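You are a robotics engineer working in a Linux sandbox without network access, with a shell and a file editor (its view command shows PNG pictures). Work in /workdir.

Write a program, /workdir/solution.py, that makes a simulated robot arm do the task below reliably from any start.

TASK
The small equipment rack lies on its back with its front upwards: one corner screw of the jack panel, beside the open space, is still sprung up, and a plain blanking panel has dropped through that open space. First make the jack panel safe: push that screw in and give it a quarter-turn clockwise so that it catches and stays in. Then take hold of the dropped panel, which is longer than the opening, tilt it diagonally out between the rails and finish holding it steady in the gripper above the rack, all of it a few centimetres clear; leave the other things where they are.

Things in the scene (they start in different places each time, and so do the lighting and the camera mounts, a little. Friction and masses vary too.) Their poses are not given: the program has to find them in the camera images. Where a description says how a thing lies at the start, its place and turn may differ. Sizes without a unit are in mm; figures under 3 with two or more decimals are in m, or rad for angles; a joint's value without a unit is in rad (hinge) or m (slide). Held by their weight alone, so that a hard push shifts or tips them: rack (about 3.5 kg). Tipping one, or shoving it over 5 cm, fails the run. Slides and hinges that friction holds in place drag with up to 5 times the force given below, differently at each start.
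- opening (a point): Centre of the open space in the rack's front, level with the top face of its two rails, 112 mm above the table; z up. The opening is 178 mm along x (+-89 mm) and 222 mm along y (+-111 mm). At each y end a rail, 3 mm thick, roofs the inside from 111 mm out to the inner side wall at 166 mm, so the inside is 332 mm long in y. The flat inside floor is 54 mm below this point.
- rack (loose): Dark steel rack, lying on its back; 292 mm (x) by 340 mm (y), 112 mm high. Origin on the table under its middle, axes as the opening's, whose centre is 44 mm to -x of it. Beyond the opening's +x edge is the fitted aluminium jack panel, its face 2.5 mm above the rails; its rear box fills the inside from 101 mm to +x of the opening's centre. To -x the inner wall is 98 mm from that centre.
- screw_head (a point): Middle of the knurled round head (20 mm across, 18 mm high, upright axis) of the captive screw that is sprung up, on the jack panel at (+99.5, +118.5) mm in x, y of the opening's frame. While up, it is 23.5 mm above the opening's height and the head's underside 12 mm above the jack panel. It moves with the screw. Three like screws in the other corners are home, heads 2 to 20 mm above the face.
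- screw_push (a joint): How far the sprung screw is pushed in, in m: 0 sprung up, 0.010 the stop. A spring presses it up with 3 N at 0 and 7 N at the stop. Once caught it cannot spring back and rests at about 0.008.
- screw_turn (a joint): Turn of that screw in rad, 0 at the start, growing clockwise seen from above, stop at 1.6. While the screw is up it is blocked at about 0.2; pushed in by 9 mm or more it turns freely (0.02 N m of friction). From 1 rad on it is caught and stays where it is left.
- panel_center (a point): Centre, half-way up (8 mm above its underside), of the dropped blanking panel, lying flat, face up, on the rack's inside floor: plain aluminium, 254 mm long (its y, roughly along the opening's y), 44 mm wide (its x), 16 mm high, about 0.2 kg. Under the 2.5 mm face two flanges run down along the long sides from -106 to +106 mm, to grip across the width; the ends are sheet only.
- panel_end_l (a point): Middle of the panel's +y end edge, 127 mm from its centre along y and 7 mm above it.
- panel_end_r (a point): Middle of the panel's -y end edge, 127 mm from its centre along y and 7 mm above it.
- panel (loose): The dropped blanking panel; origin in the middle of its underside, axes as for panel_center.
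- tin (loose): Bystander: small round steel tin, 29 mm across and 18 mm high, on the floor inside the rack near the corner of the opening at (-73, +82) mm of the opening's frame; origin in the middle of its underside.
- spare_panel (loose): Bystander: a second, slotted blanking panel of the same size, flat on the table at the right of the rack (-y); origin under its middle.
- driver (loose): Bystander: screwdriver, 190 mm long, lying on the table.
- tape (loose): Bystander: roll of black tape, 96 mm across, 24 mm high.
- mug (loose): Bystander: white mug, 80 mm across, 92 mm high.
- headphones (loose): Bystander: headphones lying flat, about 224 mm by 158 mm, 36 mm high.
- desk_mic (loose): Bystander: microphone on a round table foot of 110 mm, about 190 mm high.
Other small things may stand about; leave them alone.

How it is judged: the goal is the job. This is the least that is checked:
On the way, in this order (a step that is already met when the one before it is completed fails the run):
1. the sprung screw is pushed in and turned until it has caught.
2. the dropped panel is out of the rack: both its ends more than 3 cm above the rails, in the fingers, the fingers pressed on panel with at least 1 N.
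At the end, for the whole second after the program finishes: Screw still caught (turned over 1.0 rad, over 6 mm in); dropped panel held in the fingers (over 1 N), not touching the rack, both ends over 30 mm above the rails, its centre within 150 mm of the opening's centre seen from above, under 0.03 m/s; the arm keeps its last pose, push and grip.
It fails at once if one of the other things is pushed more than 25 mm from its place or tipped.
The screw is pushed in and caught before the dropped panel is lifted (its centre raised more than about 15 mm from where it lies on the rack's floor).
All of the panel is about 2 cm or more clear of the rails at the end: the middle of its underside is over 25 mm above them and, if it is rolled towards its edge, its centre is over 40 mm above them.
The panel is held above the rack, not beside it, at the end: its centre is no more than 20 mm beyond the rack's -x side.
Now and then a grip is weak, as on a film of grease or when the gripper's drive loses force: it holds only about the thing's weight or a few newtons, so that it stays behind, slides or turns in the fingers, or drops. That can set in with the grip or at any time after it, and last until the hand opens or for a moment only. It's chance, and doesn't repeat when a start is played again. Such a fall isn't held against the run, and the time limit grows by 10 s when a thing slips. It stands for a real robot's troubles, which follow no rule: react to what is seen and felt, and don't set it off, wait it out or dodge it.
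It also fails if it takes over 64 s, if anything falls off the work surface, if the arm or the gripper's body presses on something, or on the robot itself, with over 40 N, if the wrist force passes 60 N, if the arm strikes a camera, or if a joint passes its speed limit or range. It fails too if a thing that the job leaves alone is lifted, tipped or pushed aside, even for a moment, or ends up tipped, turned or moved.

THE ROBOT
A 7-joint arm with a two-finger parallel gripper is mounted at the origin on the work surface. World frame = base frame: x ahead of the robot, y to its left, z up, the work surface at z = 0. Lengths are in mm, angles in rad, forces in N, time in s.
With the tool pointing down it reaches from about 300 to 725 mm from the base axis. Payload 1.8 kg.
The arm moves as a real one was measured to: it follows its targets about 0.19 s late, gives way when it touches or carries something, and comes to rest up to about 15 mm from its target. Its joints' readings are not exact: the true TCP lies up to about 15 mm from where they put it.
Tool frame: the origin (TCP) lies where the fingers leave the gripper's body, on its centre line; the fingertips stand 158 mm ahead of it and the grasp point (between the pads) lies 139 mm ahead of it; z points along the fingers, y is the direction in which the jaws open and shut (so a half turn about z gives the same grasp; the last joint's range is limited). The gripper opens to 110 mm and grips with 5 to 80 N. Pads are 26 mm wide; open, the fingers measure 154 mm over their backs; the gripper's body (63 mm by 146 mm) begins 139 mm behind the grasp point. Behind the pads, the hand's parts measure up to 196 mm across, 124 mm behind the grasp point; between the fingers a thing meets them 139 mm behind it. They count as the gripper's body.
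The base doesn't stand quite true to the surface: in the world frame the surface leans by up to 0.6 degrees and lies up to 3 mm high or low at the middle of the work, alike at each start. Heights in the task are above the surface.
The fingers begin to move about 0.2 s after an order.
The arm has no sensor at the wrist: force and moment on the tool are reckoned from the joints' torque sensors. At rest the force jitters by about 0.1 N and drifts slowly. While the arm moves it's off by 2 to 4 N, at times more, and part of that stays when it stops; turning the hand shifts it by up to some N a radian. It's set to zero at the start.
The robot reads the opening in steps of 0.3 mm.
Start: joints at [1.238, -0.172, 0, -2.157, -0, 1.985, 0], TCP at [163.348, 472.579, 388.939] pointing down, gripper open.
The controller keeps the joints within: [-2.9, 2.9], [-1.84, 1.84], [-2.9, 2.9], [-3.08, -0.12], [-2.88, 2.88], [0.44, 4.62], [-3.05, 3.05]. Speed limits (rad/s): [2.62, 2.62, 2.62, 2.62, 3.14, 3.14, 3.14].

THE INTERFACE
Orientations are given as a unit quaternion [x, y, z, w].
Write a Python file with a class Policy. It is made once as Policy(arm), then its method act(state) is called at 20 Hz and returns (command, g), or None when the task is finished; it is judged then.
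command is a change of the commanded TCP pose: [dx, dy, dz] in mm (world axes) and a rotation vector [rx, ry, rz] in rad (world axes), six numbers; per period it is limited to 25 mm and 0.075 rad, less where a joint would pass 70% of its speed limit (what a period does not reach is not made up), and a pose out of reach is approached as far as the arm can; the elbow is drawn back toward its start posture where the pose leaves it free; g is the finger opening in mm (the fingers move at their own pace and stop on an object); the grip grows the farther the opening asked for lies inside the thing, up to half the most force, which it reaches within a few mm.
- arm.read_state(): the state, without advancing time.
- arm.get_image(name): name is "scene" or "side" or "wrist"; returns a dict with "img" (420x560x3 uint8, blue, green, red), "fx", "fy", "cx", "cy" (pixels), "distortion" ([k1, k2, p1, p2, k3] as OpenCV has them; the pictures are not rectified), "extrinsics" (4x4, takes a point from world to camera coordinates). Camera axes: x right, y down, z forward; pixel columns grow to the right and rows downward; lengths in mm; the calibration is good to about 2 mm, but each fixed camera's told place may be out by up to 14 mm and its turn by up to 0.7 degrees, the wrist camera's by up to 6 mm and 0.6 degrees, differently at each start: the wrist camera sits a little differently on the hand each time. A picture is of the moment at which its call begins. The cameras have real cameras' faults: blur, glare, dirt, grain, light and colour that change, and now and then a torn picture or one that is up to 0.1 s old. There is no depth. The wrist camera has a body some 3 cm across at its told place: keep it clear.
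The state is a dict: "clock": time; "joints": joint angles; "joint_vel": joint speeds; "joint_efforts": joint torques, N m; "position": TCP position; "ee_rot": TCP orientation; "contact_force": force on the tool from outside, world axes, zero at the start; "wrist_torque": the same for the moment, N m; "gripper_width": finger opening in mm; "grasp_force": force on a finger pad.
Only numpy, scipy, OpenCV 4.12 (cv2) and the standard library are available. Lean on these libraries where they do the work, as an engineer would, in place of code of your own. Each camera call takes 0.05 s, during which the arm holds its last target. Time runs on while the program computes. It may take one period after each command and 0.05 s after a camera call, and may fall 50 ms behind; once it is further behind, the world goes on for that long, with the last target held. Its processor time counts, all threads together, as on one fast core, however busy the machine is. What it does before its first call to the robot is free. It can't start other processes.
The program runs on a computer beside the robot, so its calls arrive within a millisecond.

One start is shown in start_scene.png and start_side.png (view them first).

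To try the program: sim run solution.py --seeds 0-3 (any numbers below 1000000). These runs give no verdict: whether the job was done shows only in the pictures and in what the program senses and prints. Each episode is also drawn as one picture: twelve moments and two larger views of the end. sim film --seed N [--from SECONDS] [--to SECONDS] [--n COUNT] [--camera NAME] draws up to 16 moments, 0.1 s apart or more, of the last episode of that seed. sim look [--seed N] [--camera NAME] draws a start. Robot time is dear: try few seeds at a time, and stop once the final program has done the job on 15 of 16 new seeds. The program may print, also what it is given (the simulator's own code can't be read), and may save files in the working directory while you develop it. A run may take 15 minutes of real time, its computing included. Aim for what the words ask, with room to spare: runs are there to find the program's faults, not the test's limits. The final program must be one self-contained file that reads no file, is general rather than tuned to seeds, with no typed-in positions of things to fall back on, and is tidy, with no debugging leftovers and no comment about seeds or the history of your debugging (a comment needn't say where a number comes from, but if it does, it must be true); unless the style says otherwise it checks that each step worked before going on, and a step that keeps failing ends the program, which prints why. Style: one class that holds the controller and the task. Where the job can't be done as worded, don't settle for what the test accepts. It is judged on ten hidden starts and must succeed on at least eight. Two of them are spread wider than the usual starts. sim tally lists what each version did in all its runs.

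View /workdir/start_scene.png

View /workdir/start_side.png

```bash
cd /workdir; ls -la; sim --help; sim run --help; sim look --help; sim film --help; nproc; python3 -V
```

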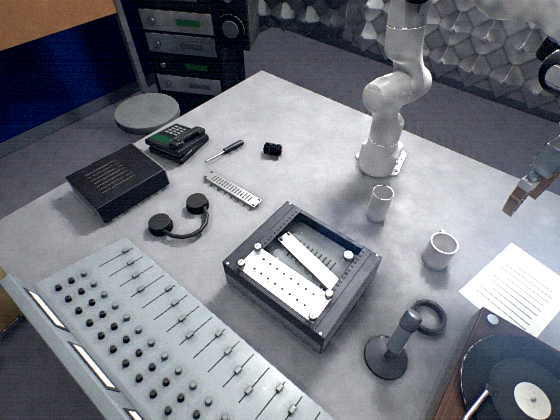

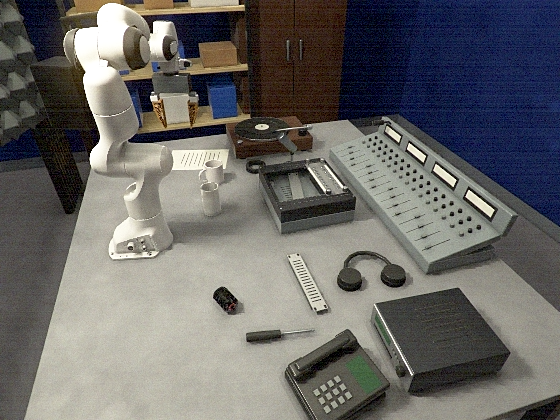

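```text
total 932
drwxr-xr-x  3 agent agent   4096 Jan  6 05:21 .
drwxr-xr-x 23 root  root    4096 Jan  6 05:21 ..
drwxr-xr-x  2 agent agent   4096 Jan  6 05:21 pics
-rw-r--r--  1 agent agent 438610 Jan  1  1970 start_scene.png
-rw-r--r--  1 agent agent 496015 Jan  1  1970 start_side.png
usage: sim [-h] {run,look,film,tally} ...

positional arguments:
  {run,look,film,tally}

options:
  -h, --help            show this help message and exit
usage: sim run [-h] [--seeds SEEDS] [--film] program

positional arguments:
  program

options:
  -h, --help     show this help message and exit
  --seeds SEEDS
  --film
usage: sim look [-h] [--seed SEED] [--camera CAMERA]

options:
  -h, --help       show this help message and exit
  --seed SEED
  --camera CAMERA
usage: sim film [-h] [--seed SEED] [--from START] [--to STOP] [--n N]
                [--camera CAMERA]

options:
  -h, --help       show this help message and exit
  --seed SEED
  --from START
  --to STOP
  --n N
  --camera CAMERA
4
Python 3.13.15
```

```bash
cd /workdir; ls pics; sim look --seed 1; sim look --seed 1 --camera wrist; sim look --seed 2 --camera scene; sim tally; python3 -c "import matplotlib; print('mpl')"; ls pics
```

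```text
picture: /workdir/pics/look_1.png
picture: /workdir/pics/look_2.png
picture: /workdir/pics/look_3.png
no runs yet
look_1.png
look_2.png
look_3.png
Traceback (most recent call last):
  File "<string>", line 1, in <module>
    import matplotlib; print('mpl')
    ^^^^^^^^^^^^^^^^^
ModuleNotFoundError: No module named 'matplotlib'
```

View /workdir/pics/look_1.png

View /workdir/pics/look_2.png

View /workdir/pics/look_3.png

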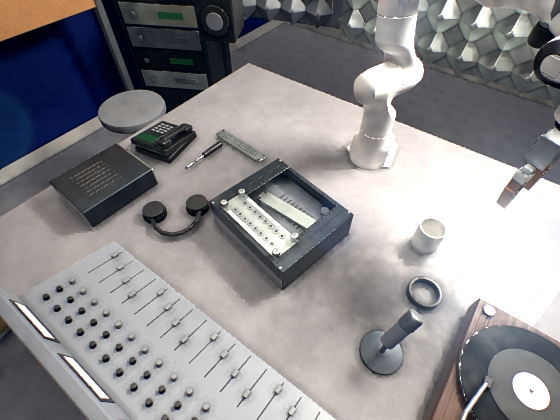

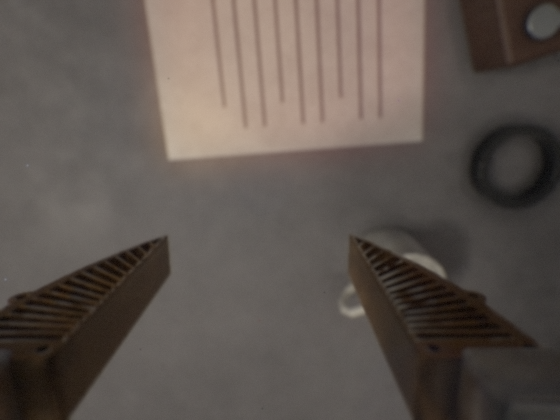

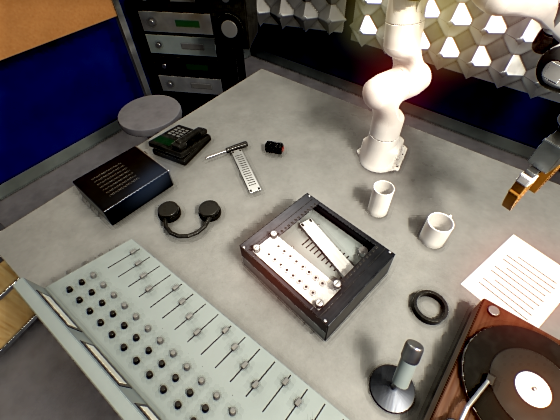

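```bash
mkdir -p /workdir/dev /workdir/data; cd /workdir; cat > dev/survey.py <<'E'
import numpy as np, cv2, pickle, time
from scipy.spatial.transform import Rotation as Ro
class Policy:
    def __init__(s, arm):
        s.arm=arm; s.log=[]; s.shots=[]; s.g=110; s.gen=s.run()
    def act(s, st):
        s.st=st; s.log.append(dict(st))
        return next(s.gen,None)
    def shot(s,n):
        st=s.arm.read_state(); im=s.arm.get_image(n); s.shots.append((n,dict(st),im))
    def move(s,p,R,T,hold=0.7):
        n=int(T*20); p0=s.p.copy(); R0=s.R; rv=(R*R0.inv()).as_rotvec()
        for i in range(1,n+1):
            u=i/n; u=u*u*(3-2*u)
            pp=p0+(np.array(p)-p0)*u; RR=Ro.from_rotvec(rv*u)*R0
            c=np.r_[pp-s.p,(RR*s.R.inv()).as_rotvec()]; s.p=pp; s.R=RR
            yield c,s.g
        for i in range(int(hold*20)): yield np.zeros(6),s.g
        print(np.round(s.p,1),np.round(np.array(s.st['position'])-s.p,1),np.round((Ro.from_quat(s.st['ee_rot'])*s.R.inv()).as_rotvec(),4),np.round(s.st['joints'],2),np.round(s.st['contact_force'],1))
    def run(s):
        s.p=np.array(s.st['position'],float); s.R=Ro.from_quat(s.st['ee_rot'])
        print(s.st); print(s.R.as_matrix())
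        for n in ('scene','side','wrist'):
            s.shot(n); print({k:v for k,v in s.shots[-1][2].items() if k!='img'})
        R0=s.R
        R1=Ro.from_rotvec([0,0,-1.238])*R0
        print(R1.as_matrix())
        yield from s.move([480,0,480],R1,3); s.shot('wrist'); s.shot('scene'); s.shot('side')
        yield from s.move([480,0,400],R1,1); s.shot('wrist')
        R2=Ro.from_rotvec([0,0,np.arctan2(R1.as_matrix()[1,0],R1.as_matrix()[0,0])*-1])*R1
        yield from s.move([480,0,400],R2,1.5); s.shot('wrist')
        s.g=60
        yield from s.move([550,0,400],R2,1); s.shot('wrist')
        s.g=30
        R3=Ro.from_rotvec([0,0,1.57])*R2
        yield from s.move([550,0,400],R3,2); s.shot('wrist')
        s.g=0
        yield from s.move([550,0,350],R3,1); s.shot('wrist');s.shot('scene'); s.shot('side')
        pickle.dump((s.log,s.shots),open('/workdir/data/survey_%d.pkl'%(time.time()*10%1e7),'wb'))
E
time sim run dev/survey.py --seeds 0; ls data
```

```text
seed 0: ran (15.65 s)
  peaks (forces smoothed over 0.04 s; joint_speed as a share of its limit): {'wrist_N': 0.79, 'joint_speed': 0.37}
  printed:
    {'clock': 0.0, 'joints': array([ 1.23799677e+00, -1.71202379e-01,  6.00154252e-06, -2.15654138e+00,
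            6.16180454e-08,  1.98494769e+00,  5.81857051e-06]), 'joint_vel': array([-1.27628019e-03, -1.13285888e-04, -1.11032828e-03,  8.45534163e-05,
            2.16509496e-04,  2.33931672e-03,  5.23698682e-05]), 'joint_efforts': array([ -0.09051742, -27.13709396,  -0.27810498,  25.07516001,
             0.73932802,   2.60431412,   0.05746926]), 'position': array([163.3708128 , 472.64929121, 388.74925041]), 'ee_rot': array([ 8.14459986e-01,  5.80219693e-01, -1.59073148e-04,  1.13917868e-04]), 'contact_force': array([0., 0., 0.]), 'wrist_torque': array([-0.00139752, -0.00090397, -0.0021021 ]), 'grasp_force': 0.0, 'gripper_width': 110.432}
    [[ 3.26690165e-01  9.45131483e-01 -1.26922647e-04]
     [ 9.45131411e-01 -3.26690189e-01 -3.70157837e-04]
     [-3.91312209e-04  9.68344273e-07 -9.99999923e-01]]
    {'fx': 338.8, 'fy': 338.8, 'cx': 283.0, 'cy': 208.79999999999998, 'distortion': array([0., 0., 0., 0., 0.]), 'extrinsics': array([[-6.21893338e-01,  7.82872304e-01,  1.89639858e-02,
             3.48438389e+02],
           [ 6.04131654e-01,  4.95033419e-01, -6.24473265e-01,
            -1.85332151e+02],
           [-4.98270630e-01, -3.76899019e-01, -7.80815925e-01,
             1.37698279e+03],
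           [ 0.00000000e+00,  0.00000000e+00,  0.00000000e+00,
             1.00000000e+00]])}
    {'fx': 378.0991666666667, 'fy': 377.6208333333334, 'cx': 283.57166666666666, 'cy': 209.75083333333333, 'distortion': array([-0.0562 ,  0.06441,  0.0006 ,  0.00081, -0.02084]), 'extrinsics': array([[ 9.57298470e-01, -2.89094665e-01, -1.97842557e-03,
            -4.91328020e+02],
           [-1.65499125e-01, -5.42391546e-01, -8.23663433e-01,
             1.12540183e+02],
           [ 2.37043623e-01,  7.88819171e-01, -5.67075511e-01,
             1.34137861e+03],
           [ 0.00000000e+00,  0.00000000e+00,  0.00000000e+00,
             1.00000000e+00]])}
    {'fx': 378.34999999999997, 'fy': 378.175, 'cx': 280.375, 'cy': 209.85, 'distortion': array([-0.028 ,  0.0185,  0.    ,  0.    ,  0.    ]), 'extrinsics': array([[ 9.44845947e-01, -3.27514732e-01,  4.86440882e-04,
            -8.24940970e+00],
           [-3.18114411e-01, -9.17371677e-01,  2.39233001e-01,
             4.54272924e+02],
           [-7.79060851e-02, -2.26193075e-01, -9.70962067e-01,
             5.78152135e+02],
           [ 0.00000000e+00,  0.00000000e+00,  0.00000000e+00,
             1.00000000e+00]])}
    [[ 9.99999923e-01 -3.16103341e-06 -3.91312212e-04]
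     [-3.16141210e-06 -1.00000000e+00 -9.67107247e-07]
     [-3.91312209e-04  9.68344273e-07 -9.99999923e-01]]
    [480.   0. 480.] [-1.7 -1.  -4.3] [-0.0136 -0.0122 -0.0099] [ 0.33 -0.28 -0.29 -2.04 -0.1   1.78  0.08] [ 3.7 -5.  -0.8]
    [480.   0. 400.] [-0.2 -1.3 -0.2] [-0.0192  0.0157 -0.0127] [ 0.18 -0.23 -0.16 -2.19 -0.06  1.94  0.06] [ 3.3 -5.3 -0.2]
    [480.   0. 400.] [-0.6 -1.3  1. ] [-0.0184  0.0141 -0.0125] [ 0.09 -0.23 -0.08 -2.19 -0.04  1.94  0.04] [ 3.8 -5.  -0.9]
    [550.   0. 400.] [-3.  -1.3 -3.7] [-0.0194 -0.0031 -0.013 ] [ 0.05 -0.04 -0.05 -1.98 -0.02  1.95  0.03] [ 2.4 -5.6 -0.3]
    [550.   0. 400.] [-3.  -1.1 -3.7] [-0.0171 -0.0027 -0.0135] [ 0.04 -0.04 -0.04 -1.98 -0.02  1.95 -1.55] [-2.7  0.3 -1.4]
    [550.   0. 350.] [-0.2 -1.1 -0.4] [-0.0177  0.0162 -0.0122] [ 0.03  0.01 -0.02 -2.04 -0.02  2.04 -1.55] [-3.6  0.3  0.7]
seed 0 drawn, picture: /workdir/pics/film_1_0.png
1 run
survey_2129691.pkl

real	0m14.170s
user	0m0.025s
sys	0m0.000s
```

```bash
cd /workdir; cat > dev/mont.py <<'E'
import cv2,numpy as np
def mont(ims,fn,cols=3,sc=1):
    ims=[cv2.resize(i,None,fx=sc,fy=sc,interpolation=cv2.INTER_CUBIC) if sc!=1 else i for i in ims]
    ims=[cv2.cvtColor(i,cv2.COLOR_GRAY2BGR) if i.ndim==2 else i for i in ims]
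    while len(ims)%cols: ims.append(ims[0]*0)
    cv2.imwrite(fn,np.vstack([np.hstack(ims[i:i+cols]) for i in range(0,len(ims),cols)]))
E
cd dev; python3 -c "
import pickle,glob,numpy as np
from mont import *
from scipy.spatial.transform import Rotation as Ro
np.set_printoptions(precision=4,suppress=True)
log,sh=pickle.load(open(glob.glob('../data/survey*')[0],'rb'))
mont([i['img'] for n,s,i in sh if n=='wrist'][1:],'../pics/a.png')
for n,s,i in sh:
  if n=='wrist':
    T=np.eye(4);T[:3,:3]=Ro.from_quat(s['ee_rot']).as_matrix();T[:3,3]=s['position']
    print(np.linalg.inv(i['extrinsics']@T)[:3],s['gripper_width'])
for s in log[::4]: print(round(s['clock'],2),s['position'],s['contact_force'],s['wrist_torque'],s['gripper_width'],s['grasp_force'])
"
```

View /workdir/pics/a.png

View /workdir/pics/film_1_0.png

```text
[[ -0.0009  -0.9711  -0.2389  79.2752]
 [  1.      -0.001    0.0003   8.5333]
 [ -0.0005  -0.2389   0.9711 -63.9728]] 110.432
[[ -0.0009  -0.9711  -0.2389  79.2731]
 [  1.      -0.001    0.0003   8.5368]
 [ -0.0005  -0.2389   0.9711 -63.9723]] 109.888
[[ -0.0009  -0.9711  -0.2389  79.2752]
 [  1.      -0.001    0.0003   8.5383]
 [ -0.0005  -0.2389   0.9711 -63.9743]] 109.888
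[[ -0.0009  -0.9711  -0.2389  79.2744]
 [  1.      -0.001    0.0003   8.5339]
 [ -0.0005  -0.2389   0.9711 -63.9746]] 109.888
[[ -0.0009  -0.9711  -0.2389  79.2737]
 [  1.      -0.001    0.0003   8.5387]
 [ -0.0005  -0.2389   0.9711 -63.9695]] 60.112
[[ -0.0009  -0.9711  -0.2389  79.2709]
 [  1.      -0.001    0.0003   8.5367]
 [ -0.0005  -0.2389   0.9711 -63.9734]] 29.919999999999998
[[ -0.0009  -0.9711  -0.2389  79.2728]
 [  1.      -0.001    0.0003   8.5361]
 [ -0.0005  -0.2389   0.9711 -63.9715]] 0.544
0.0 [163.3708 472.6493 388.7493] [0. 0. 0.] [-0.0014 -0.0009 -0.0021] 110.432 0.0
0.35 [163.4146 472.6347 388.7489] [-0.1798  0.1209  0.041 ] [0.0001 0.039  0.0103] 110.432 0.0
0.55 [168.096  470.3755 388.1364] [-1.6821  0.6095 -0.4192] [0.092  0.2511 0.0325] 109.888 0.0
0.75 [182.7567 457.6251 388.588 ] [-0.6146  2.2144 -1.4386] [ 0.3243  0.0256 -0.0544] 109.888 0.0
0.95 [202.9253 432.1521 394.2051] [-0.2244  0.9417 -0.7018] [ 0.1637 -0.0145 -0.0281] 109.888 0.0
1.15 [227.5012 397.218  402.4848] [ 0.4236  1.1058 -1.4755] [ 0.1333 -0.1566 -0.0422] 109.888 0.0
1.35 [255.5059 355.6022 411.1562] [ 0.2129  0.1377 -0.1835] [ 0.0196 -0.0676 -0.0042] 109.888 0.0
1.55 [285.5923 309.4724 420.1098] [ 0.9092  0.5629 -0.8608] [ 0.0575 -0.2059 -0.0505] 109.888 0.0
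1.75 [316.4027 260.7996 429.3634] [ 2.573   0.787  -2.2946] [ 0.0185 -0.4883 -0.1155] 109.888 0.0
1.95 [345.6244 211.0821 436.0997] [ 3.4187  0.4998 -1.2862] [ 0.     -0.6041 -0.1595] 109.888 0.0
2.15 [372.4437 162.7987 442.5505] [ 2.568  -0.1899 -2.6153] [-0.179  -0.4684 -0.1231] 109.888 0.0
2.35 [396.718  117.884  452.8545] [ 3.1528 -2.4817 -1.8876] [-0.5489 -0.5468 -0.1554] 109.888 0.0
2.55 [420.5752  78.69   461.2686] [ 3.7    -2.9131 -0.7243] [-0.5559 -0.6176 -0.1985] 109.888 0.0
2.75 [442.5669  45.4206 467.0698] [ 3.2776 -3.5199 -0.9942] [-0.6636 -0.5408 -0.1928] 109.888 0.0
2.95 [460.2699  19.2677 471.5033] [ 4.6362 -3.3318  0.0195] [-0.55   -0.7685 -0.2459] 109.888 0.0
3.15 [472.2755   2.6629 474.2534] [ 5.0131 -4.3242 -1.6961] [-0.7761 -0.8071 -0.266 ] 109.888 0.0
3.35 [477.7558  -3.2465 474.9994] [ 4.1984 -4.39   -0.4032] [-0.73   -0.6985 -0.2312] 109.888 0.0
3.55 [478.5695  -1.7311 475.258 ] [ 3.624  -4.4361 -0.4812] [-0.7405 -0.5964 -0.2122] 109.888 0.0
3.75 [478.3931  -0.9743 475.5627] [ 3.8072 -4.7971 -1.1874] [-0.8321 -0.629  -0.2329] 109.888 0.0
4.1 [478.2625  -1.1704 475.6678] [ 3.7254 -4.7672 -0.7775] [-0.7974 -0.6356 -0.2307] 109.888 0.0
4.3 [478.6136  -1.222  474.3072] [ 4.2819 -4.6472 -0.2527] [-0.7778 -0.7571 -0.2573] 109.888 0.0
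4.5 [479.0045  -1.3137 463.6619] [ 4.4801 -5.0909  1.1958] [-0.8037 -0.7971 -0.2494] 109.888 0.0
4.7 [480.3262  -1.2417 440.6101] [ 3.6577 -4.3978  1.0531] [-0.6714 -0.7064 -0.2015] 109.888 0.0
4.9 [480.6473  -1.2565 416.571 ] [ 3.9243 -4.6753 -0.3694] [-0.7504 -0.7309 -0.2146] 109.888 0.0
5.1 [480.0388  -1.3136 401.613 ] [ 3.7309 -4.916  -0.4832] [-0.7679 -0.7272 -0.2081] 109.888 0.0
5.3 [479.738   -1.3582 399.2335] [ 3.5491 -5.151   0.4492] [-0.8228 -0.6868 -0.1947] 109.888 0.0
5.5 [479.8607  -1.351  399.5977] [ 3.2851 -5.2857 -0.007 ] [-0.8494 -0.6537 -0.1922] 109.888 0.0
5.7 [479.8086  -1.3348 399.8392] [ 3.2745 -5.2924 -0.207 ] [-0.8816 -0.6477 -0.1946] 109.888 0.0
5.95 [479.7589  -1.347  400.0658] [ 3.5468 -5.3944 -0.3655] [-0.8904 -0.6689 -0.2003] 109.888 0.0
6.15 [479.7175  -1.3275 400.233 ] [ 3.5964 -5.282  -0.5217] [-0.8654 -0.6684 -0.2002] 109.888 0.0
6.35 [479.6797  -1.3192 400.386 ] [ 3.6296 -5.1693 -0.4692] [-0.8697 -0.6877 -0.1983] 109.888 0.0
6.55 [479.6466  -1.3154 400.5238] [ 3.6165 -5.2798 -0.575 ] [-0.8705 -0.6763 -0.2067] 109.888 0.0
6.75 [479.619   -1.3095 400.644 ] [ 3.6653 -5.0455 -0.526 ] [-0.8552 -0.6771 -0.2035] 109.888 0.0
6.95 [479.596   -1.305  400.7468] [ 3.4321 -5.0452 -0.6109] [-0.8489 -0.66   -0.1952] 109.888 0.0
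7.15 [479.5716  -1.306  400.8351] [ 3.3557 -5.1019 -0.8401] [-0.8472 -0.645  -0.1923] 109.888 0.0
7.35 [479.5522  -1.3039 400.9111] [ 3.5644 -4.9279 -0.7075] [-0.862  -0.6632 -0.195 ] 109.888 0.0
7.55 [479.5189  -1.2957 400.9486] [ 3.5548 -5.062  -0.7691] [-0.8572 -0.6728 -0.1977] 109.888 0.0
7.75 [479.481   -1.2932 400.967 ] [ 3.6517 -5.0125 -0.9997] [-0.8613 -0.6964 -0.2024] 109.888 0.0
7.95 [479.4476  -1.2902 400.982 ] [ 3.7842 -4.9762 -0.9306] [-0.8471 -0.7061 -0.2041] 109.888 0.0
8.2 [479.5119  -1.2813 400.9819] [ 3.6657 -5.0893 -0.8142] [-0.8593 -0.6754 -0.2126] 109.888 0.0
8.4 [482.5559  -1.1824 399.3702] [ 1.7784 -5.1314 -0.093 ] [-0.8152 -0.3743 -0.1494] 63.10399999999999 0.0
8.6 [495.3723  -1.1223 398.9562] [ 2.5657 -5.2094 -0.8249] [-0.8875 -0.4981 -0.182 ] 60.112 0.0
8.8 [515.394   -1.1408 398.9133] [ 3.2457 -4.6601 -0.6436] [-0.7846 -0.5698 -0.1876] 60.112 0.0
9.0 [534.2825  -1.1972 397.4266] [ 2.6563 -5.3452  0.0347] [-0.8638 -0.4792 -0.1585] 60.112 0.0
9.2 [544.5709  -1.275  395.6803] [ 2.5908 -5.5407 -0.1172] [-0.9    -0.4541 -0.1541] 60.112 0.0
9.4 [546.6575  -1.2986 395.735 ] [ 2.393  -5.3069 -0.0925] [-0.8566 -0.4234 -0.1656] 60.112 0.0
9.6 [546.9571  -1.2681 396.2949] [ 2.4427 -5.4797 -0.3267] [-0.9085 -0.4441 -0.1638] 60.112 0.0
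9.85 [546.9679  -1.2679 396.3204] [ 2.5172 -5.5223 -0.2417] [-0.9172 -0.4422 -0.1687] 60.112 0.0
10.05 [546.9674  -1.1954 396.3205] [ 1.9763 -5.3709 -0.3132] [-0.8674 -0.3706 -0.1478] 37.808 0.0
10.25 [546.9668  -1.1386 396.3244] [ 2.7861 -4.7995 -0.274 ] [-0.8001 -0.5209 -0.1712] 30.192 0.0
10.45 [546.9669  -1.1894 396.3269] [ 2.6894 -2.9688 -0.6855] [-0.5054 -0.4725 -0.1263] 29.919999999999998 0.0
10.65 [546.9685  -1.2371 396.3264] [ 2.6283 -2.4868 -0.0974] [-0.4046 -0.4439 -0.0967] 29.919999999999998 0.0
10.85 [546.9662  -1.2179 396.326 ] [ 1.0383 -0.7183  0.5687] [-0.0744 -0.1672 -0.0359] 29.919999999999998 0.0
11.05 [546.9657  -1.1906 396.3271] [ 0.5958 -0.3334 -1.1985] [-0.1065 -0.1172 -0.0127] 29.919999999999998 0.0
11.25 [546.9643  -1.1766 396.3201] [-2.0097 -0.3584 -1.6868] [-0.1171  0.293   0.0743] 29.919999999999998 0.0
11.45 [546.9615  -1.1928 396.3203] [-2.8054  0.2867 -1.7335] [-0.0224  0.393   0.0519] 29.919999999999998 0.0
11.65 [546.9623  -1.2374 396.3154] [-3.3759  0.8242 -0.7176] [0.0769 0.5303 0.026 ] 29.919999999999998 0.0
11.85 [546.9619  -1.2503 396.323 ] [-2.9814  0.3009 -1.1569] [0.002  0.4326 0.031 ] 29.919999999999998 0.0
12.05 [546.961   -1.1718 396.3216] [-2.7827  0.2749 -1.4857] [-0.0067  0.3791  0.0234] 29.919999999999998 0.0
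12.25 [546.961   -1.0702 396.3246] [-2.5723  0.3834 -1.3677] [0.0075 0.3772 0.0201] 29.919999999999998 0.0
12.45 [546.962   -1.0695 396.3255] [-2.7134  0.3469 -1.3646] [0.0147 0.3871 0.0103] 29.919999999999998 0.0
12.7 [546.9646  -1.097  396.2897] [-2.5483  0.5172 -1.2711] [0.0218 0.3707 0.0113] 29.919999999999998 0.0
12.9 [547.2768  -1.075  393.5565] [-1.8728  0.4297  0.129 ] [0.0158 0.2858 0.0099] 1.088 0.0
13.1 [548.6021  -1.0389 383.5132] [-1.3003  0.6127  0.9695] [ 0.0676  0.2329 -0.0137] 0.544 0.0
13.3 [549.627   -1.0399 367.741 ] [-2.4761 -0.9227  0.2103] [-0.1761  0.4115  0.0807] 0.544 0.0
13.5 [549.7787  -1.0586 354.6469] [-4.0024  0.7421  0.7466] [0.1015 0.6974 0.0095] 0.544 0.0
13.7 [549.5923  -1.0965 349.5968] [-3.4308  0.0514  0.4797] [-0.0246  0.5844  0.0384] 0.544 0.0
13.9 [549.7887  -1.1119 349.6199] [-3.5696  0.2888  0.7258] [0.0268 0.5871 0.0354] 0.544 0.0
14.1 [549.8249  -1.1115 349.6341] [-3.744   0.327   0.8065] [0.0194 0.6113 0.0295] 0.544 0.0
```

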